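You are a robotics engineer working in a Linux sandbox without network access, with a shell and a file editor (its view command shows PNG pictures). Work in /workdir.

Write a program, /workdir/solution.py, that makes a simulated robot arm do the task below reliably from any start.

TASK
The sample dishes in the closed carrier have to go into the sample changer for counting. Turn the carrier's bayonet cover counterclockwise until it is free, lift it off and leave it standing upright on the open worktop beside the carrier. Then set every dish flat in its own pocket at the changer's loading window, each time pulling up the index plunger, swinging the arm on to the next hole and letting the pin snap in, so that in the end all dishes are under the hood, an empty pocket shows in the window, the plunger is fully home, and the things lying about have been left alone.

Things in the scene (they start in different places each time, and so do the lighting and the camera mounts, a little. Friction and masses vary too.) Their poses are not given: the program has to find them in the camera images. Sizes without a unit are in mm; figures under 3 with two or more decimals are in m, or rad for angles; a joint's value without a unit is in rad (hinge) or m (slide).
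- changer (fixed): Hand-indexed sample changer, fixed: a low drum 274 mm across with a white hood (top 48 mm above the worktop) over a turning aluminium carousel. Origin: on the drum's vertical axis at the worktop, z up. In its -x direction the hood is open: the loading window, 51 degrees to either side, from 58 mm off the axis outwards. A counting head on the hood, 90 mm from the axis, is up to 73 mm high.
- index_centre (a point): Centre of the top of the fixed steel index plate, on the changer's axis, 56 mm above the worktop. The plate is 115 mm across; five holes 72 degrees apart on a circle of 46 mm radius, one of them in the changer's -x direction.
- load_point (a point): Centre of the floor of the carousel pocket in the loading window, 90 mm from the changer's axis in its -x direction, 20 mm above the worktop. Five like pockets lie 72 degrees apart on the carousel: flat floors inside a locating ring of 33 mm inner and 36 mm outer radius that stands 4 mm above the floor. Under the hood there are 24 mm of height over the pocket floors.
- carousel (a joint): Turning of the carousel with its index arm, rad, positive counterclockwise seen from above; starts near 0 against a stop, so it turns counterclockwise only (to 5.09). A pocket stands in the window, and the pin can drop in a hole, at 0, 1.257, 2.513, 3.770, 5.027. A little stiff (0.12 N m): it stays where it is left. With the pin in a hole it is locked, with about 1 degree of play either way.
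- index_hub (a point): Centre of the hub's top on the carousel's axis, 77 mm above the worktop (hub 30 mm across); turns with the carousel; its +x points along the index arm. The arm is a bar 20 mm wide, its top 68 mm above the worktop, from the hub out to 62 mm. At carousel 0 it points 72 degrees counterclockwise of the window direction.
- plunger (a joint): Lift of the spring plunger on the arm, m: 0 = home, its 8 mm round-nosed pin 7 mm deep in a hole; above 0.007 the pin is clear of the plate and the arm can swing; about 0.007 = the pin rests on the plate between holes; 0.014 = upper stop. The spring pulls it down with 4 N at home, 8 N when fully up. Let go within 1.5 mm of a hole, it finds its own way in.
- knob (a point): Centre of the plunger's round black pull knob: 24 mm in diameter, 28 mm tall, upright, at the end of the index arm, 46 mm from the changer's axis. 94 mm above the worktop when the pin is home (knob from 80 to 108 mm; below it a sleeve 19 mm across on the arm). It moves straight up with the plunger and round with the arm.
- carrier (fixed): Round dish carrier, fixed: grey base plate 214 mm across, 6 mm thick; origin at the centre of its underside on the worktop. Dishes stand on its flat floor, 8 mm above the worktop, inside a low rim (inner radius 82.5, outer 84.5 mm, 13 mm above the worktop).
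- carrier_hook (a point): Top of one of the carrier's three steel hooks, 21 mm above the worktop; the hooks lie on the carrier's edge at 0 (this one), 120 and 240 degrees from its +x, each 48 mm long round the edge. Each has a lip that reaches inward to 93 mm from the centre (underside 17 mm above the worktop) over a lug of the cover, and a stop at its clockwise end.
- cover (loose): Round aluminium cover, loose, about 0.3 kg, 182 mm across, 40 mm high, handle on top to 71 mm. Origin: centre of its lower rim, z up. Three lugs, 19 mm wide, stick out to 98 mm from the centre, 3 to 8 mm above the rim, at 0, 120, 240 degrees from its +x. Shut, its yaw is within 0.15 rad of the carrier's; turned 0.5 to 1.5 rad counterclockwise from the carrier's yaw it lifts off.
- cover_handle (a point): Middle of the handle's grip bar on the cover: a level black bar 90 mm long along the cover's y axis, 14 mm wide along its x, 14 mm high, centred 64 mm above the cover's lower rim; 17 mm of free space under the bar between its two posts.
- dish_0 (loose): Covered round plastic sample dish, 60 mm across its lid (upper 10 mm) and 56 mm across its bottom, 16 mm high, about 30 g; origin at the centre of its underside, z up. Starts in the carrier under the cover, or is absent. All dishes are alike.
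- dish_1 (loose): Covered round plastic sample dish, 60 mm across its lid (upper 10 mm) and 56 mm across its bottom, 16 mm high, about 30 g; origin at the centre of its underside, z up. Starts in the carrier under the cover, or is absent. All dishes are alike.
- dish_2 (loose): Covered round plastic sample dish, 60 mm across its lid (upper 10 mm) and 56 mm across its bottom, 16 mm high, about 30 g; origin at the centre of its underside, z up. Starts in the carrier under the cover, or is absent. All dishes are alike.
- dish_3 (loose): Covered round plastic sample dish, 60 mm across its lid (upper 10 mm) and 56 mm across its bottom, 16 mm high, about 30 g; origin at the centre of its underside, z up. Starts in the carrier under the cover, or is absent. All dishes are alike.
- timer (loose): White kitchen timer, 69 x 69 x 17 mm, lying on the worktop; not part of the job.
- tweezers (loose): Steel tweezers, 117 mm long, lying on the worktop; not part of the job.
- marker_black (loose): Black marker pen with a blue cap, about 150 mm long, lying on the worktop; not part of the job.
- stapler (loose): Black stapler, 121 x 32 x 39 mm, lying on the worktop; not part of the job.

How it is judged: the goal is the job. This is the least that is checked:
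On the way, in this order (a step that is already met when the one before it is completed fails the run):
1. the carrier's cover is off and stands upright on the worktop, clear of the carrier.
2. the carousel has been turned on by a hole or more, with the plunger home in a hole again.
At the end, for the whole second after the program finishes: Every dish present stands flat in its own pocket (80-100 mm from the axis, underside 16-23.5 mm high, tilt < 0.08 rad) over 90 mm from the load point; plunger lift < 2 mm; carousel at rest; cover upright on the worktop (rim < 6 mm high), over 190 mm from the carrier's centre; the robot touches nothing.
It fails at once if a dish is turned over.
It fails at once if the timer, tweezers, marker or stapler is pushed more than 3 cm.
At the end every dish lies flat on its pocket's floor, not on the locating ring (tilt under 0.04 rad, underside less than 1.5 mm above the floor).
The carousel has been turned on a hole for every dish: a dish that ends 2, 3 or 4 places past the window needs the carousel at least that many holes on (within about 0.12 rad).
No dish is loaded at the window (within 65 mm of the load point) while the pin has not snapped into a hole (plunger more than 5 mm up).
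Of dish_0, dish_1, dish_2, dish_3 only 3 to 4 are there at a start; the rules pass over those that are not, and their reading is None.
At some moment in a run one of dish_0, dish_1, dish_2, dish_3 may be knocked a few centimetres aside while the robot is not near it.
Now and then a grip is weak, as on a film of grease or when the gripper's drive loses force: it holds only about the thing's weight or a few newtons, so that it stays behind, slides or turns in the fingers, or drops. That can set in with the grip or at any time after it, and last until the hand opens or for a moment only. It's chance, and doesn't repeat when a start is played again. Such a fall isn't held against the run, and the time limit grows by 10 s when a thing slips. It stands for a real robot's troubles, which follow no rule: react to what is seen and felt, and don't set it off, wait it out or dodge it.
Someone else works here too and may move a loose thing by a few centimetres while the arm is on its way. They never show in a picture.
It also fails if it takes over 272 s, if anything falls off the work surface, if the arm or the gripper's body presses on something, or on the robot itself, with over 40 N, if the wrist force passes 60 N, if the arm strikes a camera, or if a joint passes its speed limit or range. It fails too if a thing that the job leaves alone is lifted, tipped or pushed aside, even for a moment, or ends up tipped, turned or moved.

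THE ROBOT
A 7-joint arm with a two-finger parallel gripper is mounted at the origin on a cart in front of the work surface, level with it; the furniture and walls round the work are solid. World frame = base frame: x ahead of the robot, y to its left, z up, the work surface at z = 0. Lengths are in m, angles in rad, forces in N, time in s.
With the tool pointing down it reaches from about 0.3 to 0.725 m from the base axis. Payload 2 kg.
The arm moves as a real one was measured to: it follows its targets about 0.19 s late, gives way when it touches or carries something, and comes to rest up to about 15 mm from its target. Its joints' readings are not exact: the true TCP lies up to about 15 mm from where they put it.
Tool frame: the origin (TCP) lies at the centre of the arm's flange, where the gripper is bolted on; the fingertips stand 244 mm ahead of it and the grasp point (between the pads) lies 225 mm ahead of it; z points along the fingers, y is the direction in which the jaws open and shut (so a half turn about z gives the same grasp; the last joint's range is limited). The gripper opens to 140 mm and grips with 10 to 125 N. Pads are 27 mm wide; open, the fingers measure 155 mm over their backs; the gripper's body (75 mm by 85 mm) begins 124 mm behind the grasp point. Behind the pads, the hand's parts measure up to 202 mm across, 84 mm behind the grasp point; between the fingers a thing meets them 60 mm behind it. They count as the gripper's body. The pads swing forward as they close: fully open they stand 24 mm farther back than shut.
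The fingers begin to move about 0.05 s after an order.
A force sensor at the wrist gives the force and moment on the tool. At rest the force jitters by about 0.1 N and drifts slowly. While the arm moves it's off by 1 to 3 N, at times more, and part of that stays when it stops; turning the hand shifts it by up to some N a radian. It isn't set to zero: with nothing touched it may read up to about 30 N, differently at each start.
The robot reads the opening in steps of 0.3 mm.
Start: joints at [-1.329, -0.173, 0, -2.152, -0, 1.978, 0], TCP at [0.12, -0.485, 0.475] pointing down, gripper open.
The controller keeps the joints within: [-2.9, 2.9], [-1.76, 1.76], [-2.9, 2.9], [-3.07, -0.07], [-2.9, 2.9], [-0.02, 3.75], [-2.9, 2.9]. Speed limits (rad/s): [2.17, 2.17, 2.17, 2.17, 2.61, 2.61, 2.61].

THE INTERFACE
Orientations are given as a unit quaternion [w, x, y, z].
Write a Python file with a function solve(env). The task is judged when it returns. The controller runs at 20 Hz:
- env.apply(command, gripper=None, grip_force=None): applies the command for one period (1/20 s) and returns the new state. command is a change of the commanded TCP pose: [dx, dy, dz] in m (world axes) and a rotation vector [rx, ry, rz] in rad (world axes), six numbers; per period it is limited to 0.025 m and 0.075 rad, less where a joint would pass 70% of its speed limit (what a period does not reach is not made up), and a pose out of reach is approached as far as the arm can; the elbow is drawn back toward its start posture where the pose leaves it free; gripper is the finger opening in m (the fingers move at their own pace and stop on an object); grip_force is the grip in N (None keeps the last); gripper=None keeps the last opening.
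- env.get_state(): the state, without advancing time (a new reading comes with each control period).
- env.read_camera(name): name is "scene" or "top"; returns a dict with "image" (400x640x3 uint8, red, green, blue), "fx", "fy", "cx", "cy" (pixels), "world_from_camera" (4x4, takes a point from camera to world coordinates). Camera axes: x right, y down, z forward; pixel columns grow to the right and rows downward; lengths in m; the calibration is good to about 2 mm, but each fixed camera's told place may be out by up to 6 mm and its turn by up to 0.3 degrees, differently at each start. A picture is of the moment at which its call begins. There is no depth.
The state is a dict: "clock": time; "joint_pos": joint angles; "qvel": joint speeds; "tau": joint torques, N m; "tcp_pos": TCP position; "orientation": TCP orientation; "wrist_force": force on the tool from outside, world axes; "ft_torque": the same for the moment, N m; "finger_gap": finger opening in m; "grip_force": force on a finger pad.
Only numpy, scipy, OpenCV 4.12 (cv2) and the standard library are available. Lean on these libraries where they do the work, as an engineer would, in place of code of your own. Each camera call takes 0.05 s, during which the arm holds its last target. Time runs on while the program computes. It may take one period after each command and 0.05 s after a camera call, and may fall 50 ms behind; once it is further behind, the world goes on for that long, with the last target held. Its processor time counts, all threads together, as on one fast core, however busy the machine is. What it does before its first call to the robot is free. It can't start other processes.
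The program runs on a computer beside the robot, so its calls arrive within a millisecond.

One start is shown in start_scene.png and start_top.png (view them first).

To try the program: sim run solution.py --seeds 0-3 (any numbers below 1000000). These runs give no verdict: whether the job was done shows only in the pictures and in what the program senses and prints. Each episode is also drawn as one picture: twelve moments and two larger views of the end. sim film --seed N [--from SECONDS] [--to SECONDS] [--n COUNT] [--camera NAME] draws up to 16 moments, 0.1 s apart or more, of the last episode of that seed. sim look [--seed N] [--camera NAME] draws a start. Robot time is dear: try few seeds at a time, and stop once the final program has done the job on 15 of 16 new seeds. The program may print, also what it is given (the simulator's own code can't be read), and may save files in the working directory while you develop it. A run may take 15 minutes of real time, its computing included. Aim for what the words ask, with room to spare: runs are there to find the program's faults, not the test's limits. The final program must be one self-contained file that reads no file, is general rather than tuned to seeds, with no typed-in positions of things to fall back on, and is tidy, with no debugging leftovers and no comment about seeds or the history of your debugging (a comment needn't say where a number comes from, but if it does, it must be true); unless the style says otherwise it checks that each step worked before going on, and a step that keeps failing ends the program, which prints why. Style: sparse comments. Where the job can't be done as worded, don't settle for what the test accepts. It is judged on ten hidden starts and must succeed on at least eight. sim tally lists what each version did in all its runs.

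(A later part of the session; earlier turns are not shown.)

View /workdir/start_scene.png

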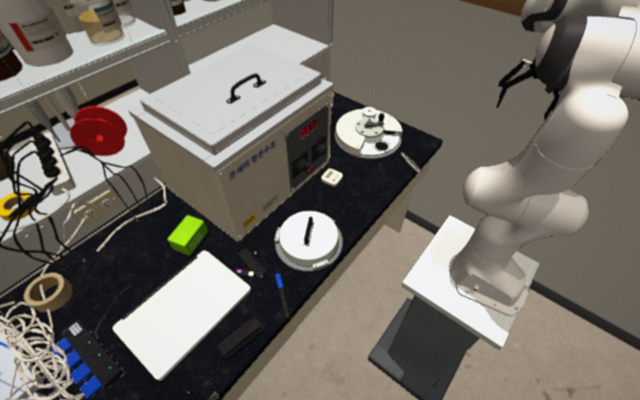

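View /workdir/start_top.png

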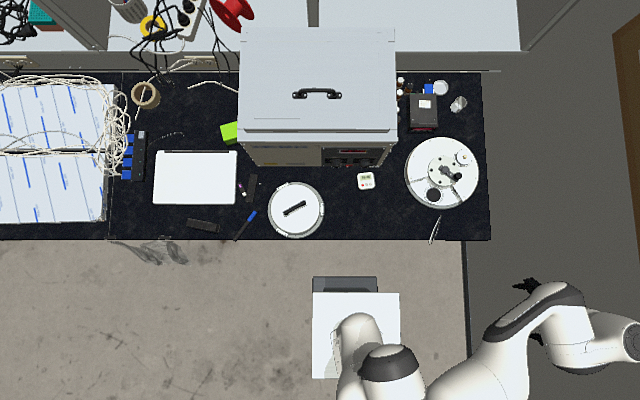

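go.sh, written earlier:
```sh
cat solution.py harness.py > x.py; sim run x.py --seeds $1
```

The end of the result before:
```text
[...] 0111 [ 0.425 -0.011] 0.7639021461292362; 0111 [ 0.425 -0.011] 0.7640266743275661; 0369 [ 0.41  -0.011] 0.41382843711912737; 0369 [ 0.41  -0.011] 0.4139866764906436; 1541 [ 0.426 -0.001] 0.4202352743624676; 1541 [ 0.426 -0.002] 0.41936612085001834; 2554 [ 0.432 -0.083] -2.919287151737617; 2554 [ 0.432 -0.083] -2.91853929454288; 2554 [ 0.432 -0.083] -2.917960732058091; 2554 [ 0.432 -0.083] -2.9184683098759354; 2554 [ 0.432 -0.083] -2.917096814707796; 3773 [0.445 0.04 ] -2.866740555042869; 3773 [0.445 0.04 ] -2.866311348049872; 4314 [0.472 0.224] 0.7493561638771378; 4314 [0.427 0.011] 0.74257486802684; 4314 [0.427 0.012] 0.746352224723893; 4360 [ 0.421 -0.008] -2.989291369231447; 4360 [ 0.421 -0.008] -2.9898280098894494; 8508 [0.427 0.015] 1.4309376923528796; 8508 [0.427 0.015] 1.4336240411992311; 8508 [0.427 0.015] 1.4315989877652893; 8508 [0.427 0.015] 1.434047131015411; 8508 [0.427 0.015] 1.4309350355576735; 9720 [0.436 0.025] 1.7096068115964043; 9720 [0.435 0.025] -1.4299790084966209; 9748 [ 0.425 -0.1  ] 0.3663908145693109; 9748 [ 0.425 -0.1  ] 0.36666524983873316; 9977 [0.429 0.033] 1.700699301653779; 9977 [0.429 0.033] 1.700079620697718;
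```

```bash
cd /workdir && cat solution.py
```

```bash
cd /workdir && cat t3.py; cat u.py; cat go.sh; cat harness.py; ls; ls d | head -100
```

```text
"""Unload the dish carrier into the hand-indexed sample changer.

Things are found in the top camera's picture. The picture is tied to the arm's own
readings by feeling for the cover's handle and for the plunger's knob.
"""
from collections import deque
from itertools import product

import cv2
import numpy as np
from scipy import ndimage
from scipy.optimize import least_squares
from scipy.spatial.transform import Rotation

DT = 0.05
TIP = 0.244
UP = np.array([0.0, 0.0, 1.0])
TRAVEL_Z, CARRY_Z = 0.13, 0.095
TRIES = 5

# Arm model: link offsets (a, d, quarter turns of twist), servo stiffness, joint friction,
# and the share of each of the last steps that the arm has yet to make.
LINKS = [(0, 0.333, 0), (0, 0, -1), (0, 0.316, 1), (0.0825, 0, 1), (-0.0825, 0.384, -1), (0, 0, 1), (0.088, 0, 1)]
JOINT_STIFFNESS = np.diag([40.0, 30, 50, 25, 35, 25, 10])
FLANGE_STIFFNESS = np.diag([400.0, 400, 400, 15, 15, 15])
JOINT_FRICTION = np.array([0.72, 0.76, 0.68, 0.64, 0.72, 0.53, 0.27])
LAG_SHARES = np.array([0.1, 0.3, 0.5, 0.8, 1.0, 1.0, 1.0])
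GAIN_P, GAIN_I, GAIN_CREEP = 0.3, 2.0, 6.0
TRIM_LIMIT = np.array([0.025, 0.025, 0.025, 0.08, 0.08, 0.08])

CARRIER_RADIUS, PLATE_Z, FLOOR_Z, HOOK_Z = 0.107, 0.006, 0.008, 0.021
COVER_RADIUS, COVER_HEIGHT, BAR_Z, BAR_WIDTH, BAR_LENGTH = 0.091, 0.040, 0.064, 0.014, 0.090
COVER_GRIP_Z = 0.048  # fingertips above the rim of the held cover
COVER_FREE = 1.05  # turn from the carrier's yaw at which the cover is lifted
DISH_RADIUS, DISH_HEIGHT = 0.030, 0.016
DISH_GRIP_Z = 0.0072  # fingertips above the underside of a held dish
PITCH = 2 * np.pi / 5
DRUM_RADIUS, HOOD_Z, HALF_WINDOW = 0.137, 0.048, np.radians(51)
INDEX_RADIUS, INDEX_Z = 0.058, 0.056
POCKET_ORBIT, POCKET_Z, PAD_RADIUS = 0.090, 0.020, 0.027
KNOB_ORBIT, KNOB_WIDTH, KNOB_TOP, KNOB_GRIP_Z = 0.046, 0.024, 0.108, 0.086
PLUNGER_STROKE = 0.014
PLATE_STANDOFF = 0.0085  # a dish that touches the index plate is this far inward of its seat


class Failure(Exception):
    """A step did not work."""


def unit(angle):
    return np.array([np.cos(angle), np.sin(angle)])


def level(angle):
    return np.array([np.cos(angle), np.sin(angle), 0.0])


def bearing(v):
    return np.arctan2(v[1], v[0])


def distance(a, b):
    return np.linalg.norm(np.subtract(a, b), axis=-1)


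def wrap(angle, period=2 * np.pi):
    return (angle + period / 2) % period - period / 2


def circle(centre, radius, angles=np.linspace(0, 2 * np.pi, 72, endpoint=False)):
    return centre + radius * unit(angles).T


def disc(centre, radius):
    """Points that fill a disc from its edge as far inward as a finger could get."""
    return np.vstack([circle(centre, radius - depth) for depth in (0, 0.007, 0.014, 0.021, 0.028)])


# ---------------------------------------------------------------- vision

class View:
    """A camera picture that is sampled at world points."""

    def __init__(self, shot):
        self.shot = shot
        self.rgb = shot["image"].astype(np.float32)
        self.grey = cv2.cvtColor(self.rgb, cv2.COLOR_RGB2GRAY)
        self.rot = shot["world_from_camera"][:3, :3]
        self.eye = shot["world_from_camera"][:3, 3]

    def sample(self, xy, z, colour=False):
        q = (xy - self.eye[:2]) @ self.rot[:2] + (z - self.eye[2]) * self.rot[2]
        u = self.shot["fx"] * q[..., 0] / q[..., 2] + self.shot["cx"]
        v = self.shot["fy"] * q[..., 1] / q[..., 2] + self.shot["cy"]
        return cv2.remap(self.rgb if colour else self.grey, u.astype(np.float32), v.astype(np.float32),
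                         cv2.INTER_LINEAR)

    def patch(self, centre, half, z, step, colour=False):
        """A rectified square of the plane at height z, and its pixels' positions."""
        ticks = np.arange(-round(half / step), round(half / step) + 1) * step
        xy = np.stack(np.meshgrid(ticks, ticks, indexing="ij"), -1) + centre
        return self.sample(xy, z, colour), xy

    def fit_disc(self, centre, radius, z, sign=1, reach=0.005):
        """Centre of a disc brighter (sign 1) or darker (-1) than its surroundings,
        and the share of its outline that was found."""
        rays = circle(0, 1)
        for span in (reach, 0.004):
            radii = radius + np.arange(-span - 0.001, span + 0.0011, 0.0005)
            profile = self.sample(centre + rays[:, None] * radii[:, None], z)
            slope = -sign * cv2.GaussianBlur(np.gradient(profile, axis=1), (9, 1), 2)
            edge = centre + rays * radii[slope.argmax(1), None]
            fit = least_squares(lambda p: distance(edge, p[:2]) - p[2], [*centre, radius],
                                loss="cauchy", f_scale=0.001, max_nfev=12)
            centre = fit.x[:2]
        found = (np.abs(distance(edge, centre) - radius) < 0.002) & (slope.max(1) > 0.7)
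        return centre, found.mean()


def ring_mean(image, inner, outer, step):
    n = int(np.ceil(outer / step))
    r = np.hypot(*np.mgrid[-n:n + 1, -n:n + 1]) * step
    kernel = ((r >= inner) & (r <= outer)).astype(np.float32)
    return cv2.filter2D(image, -1, kernel / kernel.sum(), borderType=cv2.BORDER_REPLICATE)


def peak(score, xy):
    return xy[np.unravel_index(score.argmax(), score.shape)]


def find_light_disc(view, radius, z):
    """Rough centre of a light disc within the arm's reach, by the directions of its edges."""
    step = 0.003
    grey, xy = view.patch(np.array([0.5, 0.0]), 0.75, z, step)
    slope = np.array(np.gradient(cv2.GaussianBlur(np.log(grey + 20), (0, 0), 1)))
    slope /= np.hypot(*slope) + 0.04
    n = round(radius / step) + 3
    grid = np.mgrid[-n:n + 1, -n:n + 1] * step
    r = np.hypot(*grid) + 1e-9
    inward = -grid / r * np.exp(-((r - radius) / step) ** 2)
    score = sum(cv2.filter2D(part, -1, kernel) for part, kernel in zip(slope, inward))
    return peak(score * ((xy[..., 0] > 0.25) & (distance(xy, 0) < 0.78)), xy)


def find_cover(view, base):
    """The cover's centre and the direction across its handle, for a rim at height base."""
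    radius, z = COVER_RADIUS - 0.0015, base + COVER_HEIGHT
    centre, found = view.fit_disc(find_light_disc(view, radius, z), radius, z)
    grey, xy = view.patch(centre, 0.06, base + BAR_Z, 0.001)
    inside = distance(xy, centre) < 0.06
    black, top = np.percentile(grey[inside], [4, 40])
    bar = xy[inside & (grey < black + 0.25 * (top - black))]
    if found < 0.3 or not 500 < len(bar) < 2500 or distance(bar.mean(0), centre) > 0.015:
        raise Failure("the cover is not in sight")
    return centre, bearing(np.linalg.svd(bar - bar.mean(0), full_matrices=False)[2][1])


def find_carrier(view, cover):
    centre, found = view.fit_disc(cover, CARRIER_RADIUS, PLATE_Z)
    if found < 0.3 or distance(centre, cover) > 0.005:
        raise Failure("the carrier does not show under the cover")
    return centre


def find_hooks(view, carrier):
    """The direction of one of the carrier's hooks, and points that cover all three."""
    def arcs(yaw, radii):
        angles = (yaw + np.arange(3)[:, None] * 2 * np.pi / 3 + np.linspace(-0.24, 0.24, 13)).ravel()
        return np.array([circle(carrier, r, angles) for r in radii])

    yaw = max(np.arange(0, 2 * np.pi / 3, 0.02), key=lambda a: view.sample(arcs(a, (0.097, 0.101)), HOOK_Z).mean())
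    return yaw, arcs(yaw, (0.093, 0.100, 0.107)).reshape(-1, 2)


def find_changer(view):
    """The changer's axis and its window's direction, from the pocket and the four open holes."""
    rough = find_light_disc(view, DRUM_RADIUS, 0.035)
    grey, xy = view.patch(rough, 0.13, POCKET_Z, 0.002)
    off_orbit = np.abs(distance(xy, rough) - POCKET_ORBIT) > 0.012
    pad = peak(-ring_mean(grey, 0, 0.025, 0.002) - 1000 * off_orbit, xy)
    pad, found = view.fit_disc(pad, PAD_RADIUS, POCKET_Z, -1, 0.008)
    grey, xy = view.patch(rough, 0.08, INDEX_Z, 0.001)
    spots = ring_mean(grey, 0.006, 0.009, 0.001) - ring_mean(grey, 0, 0.004, 0.001)

    def holes(axis, window):
        return circle(axis, KNOB_ORBIT, window + PITCH * np.array([0, 2, 3, 4]))

    def response(window):
        index = (holes(pad - POCKET_ORBIT * unit(window), window) - xy[0, 0]) / 0.001
        return ndimage.map_coordinates(spots, index.T, order=1).sum()

    def misfit(p):
        miss = p[:2] + POCKET_ORBIT * unit(p[2]) - pad  # the pin's play lets the pocket stand a little aside
        return np.append(holes(p[:2], p[2]) - seen, [2 * miss @ unit(p[2]), 0.3 * miss @ unit(p[2] + np.pi / 2)])

    window = max(bearing(pad - rough) + np.arange(-0.2, 0.2, 0.005), key=response)
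    axis = pad - POCKET_ORBIT * unit(window)
    seen = []
    for hole in holes(axis, window):
        near = distance(xy, hole) < 0.005
        weight = np.clip(spots[near] - 0.5 * spots[near].max(), 1e-6, None)
        seen.append(weight @ xy[near] / weight.sum())
    fit = least_squares(misfit, [*axis, window], loss="soft_l1", f_scale=0.001)
    if found < 0.6 or np.median(np.abs(fit.fun)) > 0.001:
        raise Failure("the changer is not in sight")
    return fit.x[:2], fit.x[2]


def find_knob(view, axis, first, last):
    """The angle about the axis, between first and last, at which the black knob stands."""
    angles = np.arange(first, last, 0.01)
    spots = circle(axis, KNOB_ORBIT, angles)[:, None] + circle(0, 0.010)
    return angles[sum(view.sample(spots, z).mean(1) for z in (KNOB_GRIP_Z, KNOB_TOP)).argmin()]


def find_dishes(view, carrier):
    """Centres of the round gaps that the dishes make in the carrier's dark floor."""
    step, z = 0.001, FLOOR_Z + DISH_HEIGHT
    grey, xy = view.patch(carrier, 0.1, z, step)
    away = distance(xy, carrier)
    inside = away < 0.079
    dark, light = np.percentile(grey[inside], [5, 95])
    floor = inside & (grey < dark + max(0.5 * (light - dark), 40))
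    room = ndimage.distance_transform_edt(~floor) * step
    outline = xy[ndimage.binary_dilation(floor) & ~floor & (away < 0.076)]
    tops = (room == ndimage.maximum_filter(room, 7)) & (room > 0.025) & (away < 0.066)
    dishes = []
    for spot in xy[tops][np.argsort(-room[tops])]:
        edge = outline[distance(outline, spot) < DISH_RADIUS + 0.004]
        if len(edge) > 40 and all(distance(spot, dish) > 0.05 for dish in dishes):
            fit = least_squares(lambda p: np.append(distance(edge, p[:2]), DISH_RADIUS) - p[2], [*spot, DISH_RADIUS],
                                loss="cauchy", f_scale=0.001)
            dishes.append(fit.x[:2])
    return dishes


def dish_has_moved(before, after, dish):
    """Compare two pictures from the side, where a dish's outline takes in its wall."""
    step, z, radius = 0.002, FLOOR_Z + 0.010, DISH_RADIUS + 0.001
    grey, xy = before.patch(dish, 0.07, z, step)
    score = ring_mean(grey, 0, 0.027, step) - ring_mean(grey, 0.032, 0.038, step)
    first, found = before.fit_disc(peak(score * (distance(xy, dish) < 0.022), xy), radius, z)
    second, found_again = after.fit_disc(first, radius, z)
    return found > 0.45 and (found_again < 0.35 or distance(first, second) > 0.0045)


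def new_dish_score(view, before, centre, reach, z):
    """For each spot at height z, how much a plain, light, dish-sized disc has appeared there (at most 1)."""
    step = 0.002
    now, xy = view.patch(centre, reach + 0.04, z, step, colour=True)
    grey = now.mean(-1)
    changed = np.minimum(distance(now, before.sample(xy, z, colour=True)) / 30, 1) * (grey > 90)
    spread = np.sqrt(np.abs(ring_mean(grey ** 2, 0, 0.022, step) - ring_mean(grey, 0, 0.022, step) ** 2))
    score = ring_mean(changed, 0, DISH_RADIUS, step) - ring_mean(changed, 0.034, 0.040, step) - spread / 150
    return np.where(distance(xy, centre) < reach, score, 0), xy


class Worktop:
    """The bare worktop round the carrier, its front edge and the wall behind the carrier."""
    STEP, HALF = 0.002, 0.42

    def __init__(self, view, carrier, axis):
        self.carrier, self.axis = carrier, axis
        grey, self.xy = view.patch(carrier, self.HALF, 0.0, self.STEP)
        self.away = distance(self.xy, carrier)
        self.bare = self.looks_bare(view)
        x = self.xy[:, 0, 0]
        self.front = x[np.where(x < carrier[0], np.gradient(np.median(grey, axis=1)), 0).argmin()]
        behind = x > carrier[0] + CARRIER_RADIUS + 0.008
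        strip = np.median(grey[behind][:, np.abs(self.xy[0, :, 1] - carrier[1]) < 0.06], axis=1)
        self.wall = x[behind][np.append(strip[3:] - strip[:-3] > 9, True).argmax() + 2]
        self.off_edge = self.xy[..., 0] < self.front + 0.006

    def looks_bare(self, view):
        grey = cv2.GaussianBlur(view.sample(self.xy, 0.0), (0, 0), 1)
        return (cv2.morphologyEx(grey, cv2.MORPH_TOPHAT, np.ones((45, 45))) < 45) & (grey < 110)

    def update(self, view, hidden, radius):
        """Take in a new picture, except for what is hidden round a point."""
        self.bare = np.where(distance(self.xy, hidden) < radius, self.bare, self.looks_bare(view))

    def clutter(self):
        return self.xy[~self.bare & ~self.off_edge & (self.away > CARRIER_RADIUS + 0.006)]

    def cover_spot(self):
        """A place on the changer's side of the carrier: clear of things first, well on the worktop second."""
        x = self.xy[..., 0]
        fixed = (self.away < CARRIER_RADIUS) | (distance(self.xy, self.axis) < DRUM_RADIUS) | (x > self.wall)
        room = ndimage.distance_transform_edt((self.bare | self.off_edge) & ~fixed) * self.STEP
        score = 2 * np.minimum(room, 0.111) + np.minimum(x - self.front, 0.098) - 0.02 * self.away
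        allowed = ((x > self.front + 0.05) & (room > 0.098) & (self.away > 0.212) & (self.away < 0.34)
                   & ((self.xy - self.carrier) @ (self.axis - self.carrier) > 0))
        if not allowed.any():
            raise Failure("there is no room for the cover beside the carrier")
        return peak(np.where(allowed, score, -1), self.xy)


# ---------------------------------------------------------------- arm

def hand_down(yaw, lean=0.0):
    """Tool pointing down, its jaws opening along the direction yaw, leant about that direction."""
    c, s = unit(yaw)
    return Rotation.from_matrix([[-s, c, 0], [c, s, 0], [0, 0, -1]]) * Rotation.from_rotvec([0, lean, 0])


def easy_yaw(yaw, xy):
    """The one of two equivalent jaw directions that keeps the last joint nearer its middle."""
    middle = bearing(xy) - np.pi / 2
    return middle + wrap(yaw - middle, np.pi)


def setback(opening):
    """How far the fingertips stand behind their shut position."""
    return 0.024 * (opening / 0.14) ** 2.7


def hand_extent(yaw, opening, lean):
    """How far the knuckles, the wrist or the lobe on its side stick out in +x from the fingertips."""
    knuckles = (0.065 + 0.27 * opening) * np.abs(np.cos(yaw)) + 0.02 * np.abs(np.sin(yaw))
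    wrist = np.maximum(0.088 * np.cos(yaw + np.pi / 4) + 0.035 * np.abs(np.sin(yaw + np.pi / 4)), 0.058)
    return np.maximum(knuckles + 0.1 * lean * np.sin(yaw), wrist + TIP * lean * np.sin(yaw))


def plan_grasp(dish, obstacles, headway, final_yaw):
    """Merit, jaw direction, opening and lean of the grasp that leaves the most room round the fingers
< truncated lines 326-639 >
...ed on the handle")
        arm.move([*arm.goal[:2], felt + 0.010])
        if not arm.close(BAR_WIDTH, 40, yielding=True):
            raise Failure("no firm grip on the handle")
        arm.feel_middle()
        arm.open(0.135)
        arm.move([*arm.goal[:2], felt + 0.001], easy_yaw(self.cover_yaw + np.pi / 2, self.carrier))
        arm.settle(0.002)
        if not arm.close(BAR_LENGTH, 40, yielding=True):
            raise Failure("no firm grip on the handle's ends")
        arm.feel_middle()
        offset = np.append(arm.goal[:2] - self.carrier, felt - top)
        arm.open(0.12)
        arm.move([*arm.goal[:2], felt + 0.006], self.cover_yaw)
        self.anchors = [(self.carrier, offset)]
        self.astride_handle = True

    def see_cover(self):
        """Find the cover anew; True if it stands on the worktop clear of the carrier."""
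        self.overview = self.stand_aside()
        self.cover, yaw = find_cover(self.overview, 0.0)
        self.worktop.update(self.overview, self.cover, COVER_RADIUS + 0.016)
        self.cover_yaw = easy_yaw(yaw, self.cover)
        if distance(self.cover, self.carrier) < 0.008:
            self.cover_yaw = self.free_yaw + wrap(yaw - self.free_yaw + 0.4, np.pi) - 0.4
        return distance(self.cover, self.carrier) > 0.202

    def remove_cover(self):
        """Bring the cover from wherever it is to the open worktop, unless it stands there already."""
        arm = self.arm
        base = PLATE_Z
        if not self.astride_handle:
            if self.see_cover() and self.cover_is_level:
                return
            base = self.touch_cover_top(COVER_HEIGHT + 0.03) - self.at(self.cover, COVER_HEIGHT)[2]
        self.astride_handle = self.cover_is_level = False
        seated = distance(self.cover, self.carrier) < 0.008 and base < PLATE_Z + 0.004
        centre = self.carrier if seated else self.cover
        arm.move(self.at(centre, base + COVER_GRIP_Z))
        arm.open(0.05)
        arm.settle()
        if not arm.close(BAR_WIDTH, 90, yielding=True):
            raise Failure("no firm grip on the handle")
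        if seated:
            self.turn_cover()
            self.worktop.update(self.look(), self.carrier, 0.17)
        self.carry_cover(centre, self.worktop.cover_spot(), max(0.04, base + 0.025))
        if not self.see_cover():
            raise Failure("the cover is not clear of the carrier")

    def turn_cover(self):
        arm = self.arm
        centre, yaw = self.at(self.carrier, PLATE_Z + COVER_GRIP_Z), arm.yaw
        if not arm.follow(lambda u: (centre, yaw + u * (self.free_yaw - yaw)), 2.2, 25.0):
            raise Failure("the cover does not turn")
        arm.wait(0.3)
        while abs(arm.torque) > 1.2 and arm.yaw < self.free_yaw + 0.28:  # the bayonet has stiff spots
            arm.step(turn=0.015)

    def carry_cover(self, start, spot, height):
        arm = self.arm
        arm.tare()
        if not arm.try_move(self.at(start, height + COVER_GRIP_Z), speed=0.04, limit=18.0):
            raise Failure("the cover does not lift off")
        arm.settle(0.004, 0.5)
        middle = bearing(spot) - np.pi / 2
        arm.move(self.at(spot, height + COVER_GRIP_Z), np.clip(arm.yaw, middle - 2.0, middle + 2.0), speed=0.15)
        arm.settle(0.002)
        arm.lower(self.at(spot, COVER_GRIP_Z + 0.006), 0.05)
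        touch = arm.probe(-UP, 0.03, 5.5)
        if touch is None or not arm.gripping() or touch[2] - self.at(spot, COVER_GRIP_Z)[2] > 0.004:
            raise Failure("the cover did not come down flat on the worktop")
        arm.open(0.05)
        arm.rise(self.at(spot, TRAVEL_Z)[2])
        self.cover_is_level = True

    # ------------------------------------------------------------ changer

    def knob(self, angle):
        return self.axis + KNOB_ORBIT * unit(angle)

    def feel_knob(self):
        """Anchor the arm to the locked plunger's knob."""
        arm = self.arm
        knob = self.knob(self.window + PITCH)
        yaw = bearing(knob) - 0.75 * np.pi
        arm.opening = 0.075
        arm.move(self.at(knob, TRAVEL_Z), yaw)
        if not arm.lower(self.at(knob, KNOB_GRIP_Z + 0.002), 0.06):
            raise Failure("a finger landed on something beside the knob")
        for attempt in range(4):
            arm.move(arm.goal, yaw + attempt % 2 * np.pi / 2)
            arm.settle(0.0015)
            before = arm.goal.copy()
            held = arm.close(KNOB_WIDTH, 30, yielding=True)
            arm.feel_middle()
            arm.open(0.065)
            if held and attempt and distance(arm.goal, before) < 0.009:
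                break
        else:
            raise Failure("no firm grip on the knob")
        felt = arm.goal[:2].copy()
        arm.move([*felt, self.at(knob, KNOB_TOP + 0.014)[2]])
        arm.settle(0.003)
        arm.open(0.0)
        arm.tare()
        touch = arm.probe(-UP, 0.035)
        if touch is None:
            raise Failure("the knob's top is not there")
        arm.rise(touch[2] + TRAVEL_Z - KNOB_TOP)
        self.anchors[1:] = [(knob, np.append(felt - knob, touch[2] - KNOB_TOP))]

    def note_empty_pocket(self):
        view = self.stand_back()
        pad, found = view.fit_disc(self.load_point, PAD_RADIUS, POCKET_Z, -1)
        pad_shade, floor_shade = (view.sample(circle(pad, r)[None], POCKET_Z) for r in (0.015, 0.031))
        dark = np.median(pad_shade) < 0.6 * np.median(floor_shade)
        if found < 0.7 or not dark or distance(pad, self.load_point) > 0.004:
            raise Failure("no empty pocket stands at the load point")
        self.empty_window, self.pocket = view, pad

    def index(self):
        end = self.window + PITCH * (self.holes_done + 2)
        start, self.knob_angle = self.knob_angle, None
        if start is None:
            start = find_knob(self.stand_back(), self.axis, end - PITCH, end + 0.3)
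        late = end - 0.25 * PITCH
        self.grip_knob(start, easy_yaw(late + np.pi / 2, self.axis) + start - late)
        self.swing_to(end)
        self.note_empty_pocket()
        if abs(find_knob(self.empty_window, self.axis, end - PITCH, end + PITCH) - end) > 0.35:
            raise Failure("the index arm is not at the next hole")
        self.knob_angle = end

    def grip_knob(self, angle, yaw):
        arm = self.arm
        arm.opening = 0.056
        arm.move(self.at(self.knob(angle), TRAVEL_Z), yaw)
        if not arm.lower(self.at(self.knob(angle), KNOB_GRIP_Z), 0.07):
            raise Failure("a finger landed on something beside the knob")
        arm.settle(0.0015, 0.8)
        if not arm.close(KNOB_WIDTH, 50, yielding=True):
            raise Failure("no firm grip on the knob")

    def swing_to(self, end):
        """Pull the plunger to its upper stop, swing the arm, feel the pin enter the hole and let it snap home."""
        arm = self.arm
        gripped, yaw = arm.tip[2], arm.yaw
        top = arm.probe(UP, 0.04, 10.5, 0.02)
        if top is None or top[2] - gripped > PLUNGER_STROKE + 0.005:
            raise Failure("the knob slipped")
        turn = wrap(end - bearing(self.seen_at(top) - self.axis))

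        def arc(u):
            return np.append(self.at(self.knob(end - (1 - u) * turn), 0)[:2], top[2] - 0.0015), yaw + u * turn

        if not arm.follow(arc, 0.8 + 1.3 * abs(turn), 20.0):
            raise Failure("the index arm does not swing")
        arm.settle(0.001, 0.6)
        while arm.tip[2] > top[2] - PLUNGER_STROKE + 0.0045:
            if arm.force[2] > 3.0 or arm.goal[2] < top[2] - 0.035:
                raise Failure("the pin rests on the plate")
            arm.step(-0.02 * DT * UP)
        if arm.force[2] > -1.5:
            raise Failure("the spring does not draw the pin in")
        arm.relax()
        arm.open(0.056)
        arm.rise(self.at(self.knob(end), TRAVEL_Z)[2])

    # ------------------------------------------------------------ dishes

    def ground(self, xy):
        """Height of what a dish stands on at each of these points."""
        off_axis = distance(xy, self.axis)
        in_window = (xy - self.axis) @ unit(self.window) > off_axis * np.cos(HALF_WINDOW)
        return np.select([off_axis < INDEX_RADIUS, (off_axis < DRUM_RADIUS) & in_window, off_axis < DRUM_RADIUS,
                          distance(xy, self.cover) < COVER_RADIUS, distance(xy, self.carrier) < CARRIER_RADIUS],
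                         [INDEX_Z, POCKET_Z, HOOD_Z, COVER_HEIGHT, FLOOR_Z], 0.0)

    def obstacles(self, base):
        """Points on the things that the fingers could hit when they grip a dish at height base."""
        spoke = np.linspace(INDEX_RADIUS, DRUM_RADIUS, 16)[:, None]
        bar = np.linspace(-BAR_LENGTH / 2, BAR_LENGTH / 2, 16)[:, None] * unit(self.cover_yaw + np.pi / 2)
        shapes = [(HOOK_Z, self.hooks), (POCKET_Z, self.worktop.clutter()),
                  (POCKET_Z, disc(self.axis, DRUM_RADIUS)), (INDEX_Z, disc(self.axis, INDEX_RADIUS)),
                  (COVER_HEIGHT, disc(self.cover, COVER_RADIUS))]
        for side in (1, -1):
            for under in (0, 0.07, 0.14, 0.21):
                shapes.append((HOOD_Z, self.axis + spoke * unit(self.window + side * (HALF_WINDOW + under))))
            shapes.append((BAR_Z, self.cover + bar + side * BAR_WIDTH / 2 * unit(self.cover_yaw)))
        return np.vstack([points for top, points in shapes if top > base + 0.012])

    def dish_in_window(self, view):
        score, xy = new_dish_score(view, self.empty_window, self.pocket, 0.05, POCKET_Z + DISH_HEIGHT)
        return (peak(score, xy), POCKET_Z) if score.max() > 0.3 else None

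    def find_stray_dish(self, known):
        """Position and ground height of a dish that has got away, or None."""
        view = self.stand_aside()
        middle = (self.carrier + self.axis) / 2
        finds = []
        for base in (0.0, FLOOR_Z, POCKET_Z, COVER_HEIGHT, HOOD_Z):
            score, xy = new_dish_score(view, self.overview, middle, 0.45, base + DISH_HEIGHT)
            likely = score > 0.3
            for merit, spot, ground in zip(score[likely], xy[likely], self.ground(xy[likely])):
                if ground == base and spot[0] > self.worktop.front and all(distance(spot, d) > 0.045 for d in known):
                    finds.append((merit, spot, base))
        return max(finds, key=lambda find: find[0])[1:] if finds else None

    def load_dish(self):
        view = self.stand_back()
        dishes = find_dishes(view, self.carrier)
        stray = self.dish_in_window(view)
        if not stray and len(dishes) < self.waiting:
            stray = self.find_stray_dish(dishes)
        if stray:
            self.place(*self.pick([stray[0]], stray[1], dishes), centred=False)
        elif dishes:
            self.place(*self.pick(dishes, FLOOR_Z), centred=True)
        else:
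            raise Failure("a dish is missing")

    def pick(self, dishes, base, neighbours=()):
        """Take the handiest of the dishes. Returns its underside's offset from the fingertips,
        across the jaws and upward."""
        arm = self.arm
        fixed = self.obstacles(base)
        plans = []
        for dish in dishes:
            others = [disc(other, DISH_RADIUS) for other in (*dishes, *neighbours) if other is not dish]
            headway = self.worktop.wall - 0.012 - dish[0] if distance(dish, self.axis) > DRUM_RADIUS else 1.0
            plans.append((*plan_grasp(dish, np.vstack([fixed, *others]), headway, self.load_yaw), dish))
        _, yaw, arm.opening, arm.lean_goal, dish = max(plans, key=lambda plan: plan[0])
        grip_z = base + DISH_GRIP_Z - setback(2 * DISH_RADIUS) + 0.008 * arm.lean_goal
        side_view = self.look("scene")
        arm.move(self.at(dish, TRAVEL_Z if base >= POCKET_Z else TRAVEL_Z - 0.02), yaw)
        if base == FLOOR_Z and distance(dish, self.doubted) > 0.003:
            if dish_has_moved(side_view, self.look("scene"), dish):
                self.doubted = dish  # if the top camera finds it here again, it is here
                raise Failure("the dish has been moved")
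        if not arm.lower(self.at(dish, base + DISH_HEIGHT + 0.010), 0.08):
            raise Failure("a finger landed on something")
        arm.settle(0.0015, 0.8)
        if not arm.lower(self.at(dish, grip_z), 0.025):
            raise Failure("a finger landed on something")
        arm.settle()
        if not arm.close(2 * DISH_RADIUS, 30):
            raise Failure("no firm grip on the dish")
        offset = self.at(dish, base) - arm.tip
        if base == COVER_HEIGHT:  # the dish may have slid under the handle
            arm.move(arm.goal + 0.02 * level(self.cover_yaw) * np.sign((dish - self.cover) @ unit(self.cover_yaw)))
        past_knob = base > COVER_HEIGHT or (dish - self.axis) @ unit(self.window) < 0.06
        arm.rise(self.at(dish, TRAVEL_Z if past_knob else CARRY_Z)[2])
        return offset @ level(yaw + np.pi / 2), offset[2]

    def place(self, across, height, centred):
        """Set the held dish in the pocket. The height at which it lands tells the floor from the ring."""
        arm = self.arm
        outward = level(self.window)
        seat = self.at(self.pocket, POCKET_Z) + 0.001 * outward
        seat -= across * level(self.load_yaw + np.pi / 2) + height * UP
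        outside = seat + 0.013 * outward  # lets the dish pass the index plate
        arm.move([*outside[:2], arm.goal[2]], self.load_yaw, bow=min(0.03, 0.1 * distance(outside[:2], arm.goal[:2])))
        for feel in ((False, True) if centred else (True,)):
            if not arm.lower(outside + (0.023 if feel else 0.014) * UP, 0.07):
                raise Failure("the dish met something above the pocket")
            if feel:
                seat = self.feel_index_plate(seat)
            arm.lower(seat + 0.009 * UP, 0.03)
            arm.settle(0.001)
            arm.tare()
            touch = arm.probe(-UP, 0.022, 3.0, 0.015)
            if not arm.gripping():
                raise Failure("the dish slipped out of the fingers")
            if touch is not None and -0.003 < touch[2] - seat[2] < 0.0015:
                arm.open(0.074)
                arm.rise(self.at(self.pocket, TRAVEL_Z)[2])
                arm.lean_goal = 0.0
                return
            arm.move(seat + 0.010 * UP)
        raise Failure("the dish does not sit on the pocket's floor")

    def feel_index_plate(self, seat):
        """Correct the seat for where the dish really is in the fingers, by touching the plate's edge with it."""
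        arm = self.arm
        outward = level(self.window)
        arm.settle(0.002)
        arm.tare()
        touch = arm.probe(-outward, 0.045, 2.5)
        if touch is None or not arm.gripping():
            raise Failure("the dish does not meet the index plate")
        seat = seat + outward * (outward @ (touch - seat) + PLATE_STANDOFF)
        arm.move([*seat[:2], arm.goal[2]])
        return seat


def solve(env):
    try:
        Job(env).run()
    except Failure as failure:
        print(f"Stopped: {failure}")
```

```text
from u import *
from solution import *
import time
np.set_printoptions(precision=3,suppress=True,linewidth=200)
V=[s['top'][0] for s in starts()]+[pickle.load(open(f,'rb'))[1][0] for f in sorted(glob.glob('d/r_*'))]
for i,p in enumerate(V):
  try:
    t=time.time();v=View(p);k,y=find_cover(v,PLATE_Z);c=find_carrier(v,k);a,w=find_changer(v);W=Worktop(v,c,a);hy,h=find_hooks(v,c);sp=W.cover_spot()
    pad,f=v.fit_disc(a+.09*unit(w),.027,.02,-1);r=[np.median(v.sample(circle(pad,r)[None],.02)) for r in (.015,.031)]
    print(i,c,a,'w%.0f'%np.degrees(w%6.283),'front %.3f depth %.3f'%(W.front,W.wall-W.front),'spot %.3f %.3f room %.3f'%(sp[0]-W.front,distance(sp,c),distance(W.clutter(),sp).min()),((k-c)*1e3).round(1),'shut %.2f'%wrap(y-hy,np.pi/3),'pad %.1f %.2f %.2f'%(distance(pad,a+.09*unit(w))*1e3,f,r[0]/r[1]),'kn %.2f'%(find_knob(v,a,w,w+2*PITCH)-w-PITCH),'%.2f'%(time.time()-t))
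  except Failure as e: print(i,e)
for f in sorted(glob.glob('d/r_*')):
    for p in pickle.load(open(f,'rb'))[1]:
        if 'see_cover' in str(p['tag']) and 'stand_back' not in str(p['tag']):
            try: print(f[4:8],*find_cover(View(p),0.),end='; ')
            except Failure as e: print(f,e)
import pickle,glob,numpy as np,cv2
def starts(): return [pickle.load(open(f,'rb')) for f in sorted(glob.glob('d/start_*'))]
def ortho(c,x0,x1,y0,y1,z,res=0.001,img=None):
    xs=np.arange(x1,x0,-res); ys=np.arange(y1,y0,-res)
    X,Y=np.meshgrid(xs,ys,indexing='ij'); P=np.stack([X,Y,np.full_like(X,z)],-1)
    T=c['world_from_camera']; q=(P-T[:3,3])@T[:3,:3]
    u=c['fx']*q[...,0]/q[...,2]+c['cx']; v=c['fy']*q[...,1]/q[...,2]+c['cy']
    return cv2.remap(c['image'] if img is None else img,u.astype('f4'),v.astype('f4'),cv2.INTER_CUBIC)
def save(n,i): cv2.imwrite(n,i[...,::-1] if i.ndim==3 else i)
cat solution.py harness.py > x.py; sim run x.py --seeds $1

np.set_printoptions(precision=4,suppress=True)
import pickle as _pk, sys as _sys, zlib as _z, traceback as _tb
_solve = solve
class _Env:
    def __init__(s, env): s.env=env; s.log=[]; s.pics=[]
    def get_state(s): return s.env.get_state()
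    def _tag(s):
        f=_sys._getframe(2); t=[]; a=None
        while f:
            o=f.f_locals.get('self')
            if isinstance(o,Arm): a=o; inner=f.f_code.co_name
            elif isinstance(o,Job): t.append('%s:%d'%(f.f_code.co_name,f.f_lineno))
            f=f.f_back
        return (t[0] if t else '')+('/'+inner if a else ''),a,t
    def apply(s,c,g=None,gf=None):
        st=s.env.apply(c,g,gf); tag,a,_=s._tag()
        r=Rotation.from_quat(np.roll(st['orientation'],-1))
        s.log.append(dict(st,tag=tag,goal=a.goal.copy(),yaw=a.yaw,tip=st['tcp_pos']+r.apply([0,0,TIP]),bp=a.trim.copy(),zero=a.zero,er=(hand_down(a.yaw,a.lean)*r.inv()).as_rotvec()))
        return st
    def read_camera(s,n):
        p=s.env.read_camera(n); s.pics.append(dict(p,name=n,clock=s.env.get_state()['clock'],tag=s._tag()[2])); return p
def solve(env):
    e=_Env(env)
    try: _solve(e)
    except Exception: print(_tb.format_exc())
    e.read_camera('top'); e.read_camera('scene')
    key='%04d'%(int(abs(e.pics[0]['world_from_camera'][:3,3].sum())*1e6)%10000)
    print('log',key)
    _pk.dump((e.log,e.pics),open('d/r_%s.pkl'%key,'wb'))
a.png
arm0.py
b.png
d
dyn.py
e1.py
exp.py
exp2.py
fake.py
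go.sh
grab.py
harness.py
id.py
o.txt
old.py
pics
pk.py
pv.py
show.py
sm.py
solution.py
start_scene.png
start_top.png
t1.py
t2.py
t3.py
t4.py
t5.py
t6.py
t7.py
t8.py
t9.py
tune.py
u.py
vis.py
x.py
x1.py
x2.py
e1_1799219607026472041.pkl
r_0111.pkl
r_0369.pkl
r_1541.pkl
r_2554.pkl
r_2753.pkl
r_3773.pkl
r_4314.pkl
r_4360.pkl
r_8151.pkl
r_8508.pkl
r_9720.pkl
r_9748.pkl
r_9977.pkl
start_1799219334121341034.pkl
start_1799219334165879336.pkl
start_1799219354946352870.pkl
start_1799219356358230799.pkl
start_1799219357857644492.pkl
start_1799219358022408250.pkl
start_1799219364005506949.pkl
start_1799219367583892629.pkl
start_1799219367997353084.pkl
start_1799219368115004359.pkl
start_1799219371171663325.pkl
start_1799219373516755592.pkl
start_1799223235804246413.pkl
start_1799223236872674308.pkl
start_1799223237529412407.pkl
start_1799223237876244136.pkl
start_1799223243429819208.pkl
start_1799223245634368275.pkl
start_1799223246407183927.pkl
start_1799223246613582835.pkl
start_1799223250962825746.pkl
start_1799223252799631410.pkl
start_1799223253862427040.pkl
start_1799223254317307625.pkl
start_1799223258350804680.pkl
start_1799223260089929904.pkl
start_1799223261758186007.pkl
start_1799223262750091517.pkl
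start_1799223265647420719.pkl
start_1799223266955543235.pkl
start_1799223270430281630.pkl
start_1799223270797316772.pkl
start_1799223274315067869.pkl
start_1799223274478488625.pkl
start_1799223277619304642.pkl
start_1799223281463696132.pkl
start_1799223281964286050.pkl
start_1799223282020977800.pkl
start_1799223286912323159.pkl
start_1799223289204576968.pkl
start_1799223289301927898.pkl
start_1799223289784528243.pkl
start_1799223297177987201.pkl
start_1799223297860537760.pkl
start_1799223299137257663.pkl
start_1799223299456161191.pkl
start_1799223305244993261.pkl
start_1799223306786333044.pkl
start_1799223308506999895.pkl
start_1799223308577311905.pkl
start_1799223311808941276.pkl
start_1799223312830431167.pkl
```

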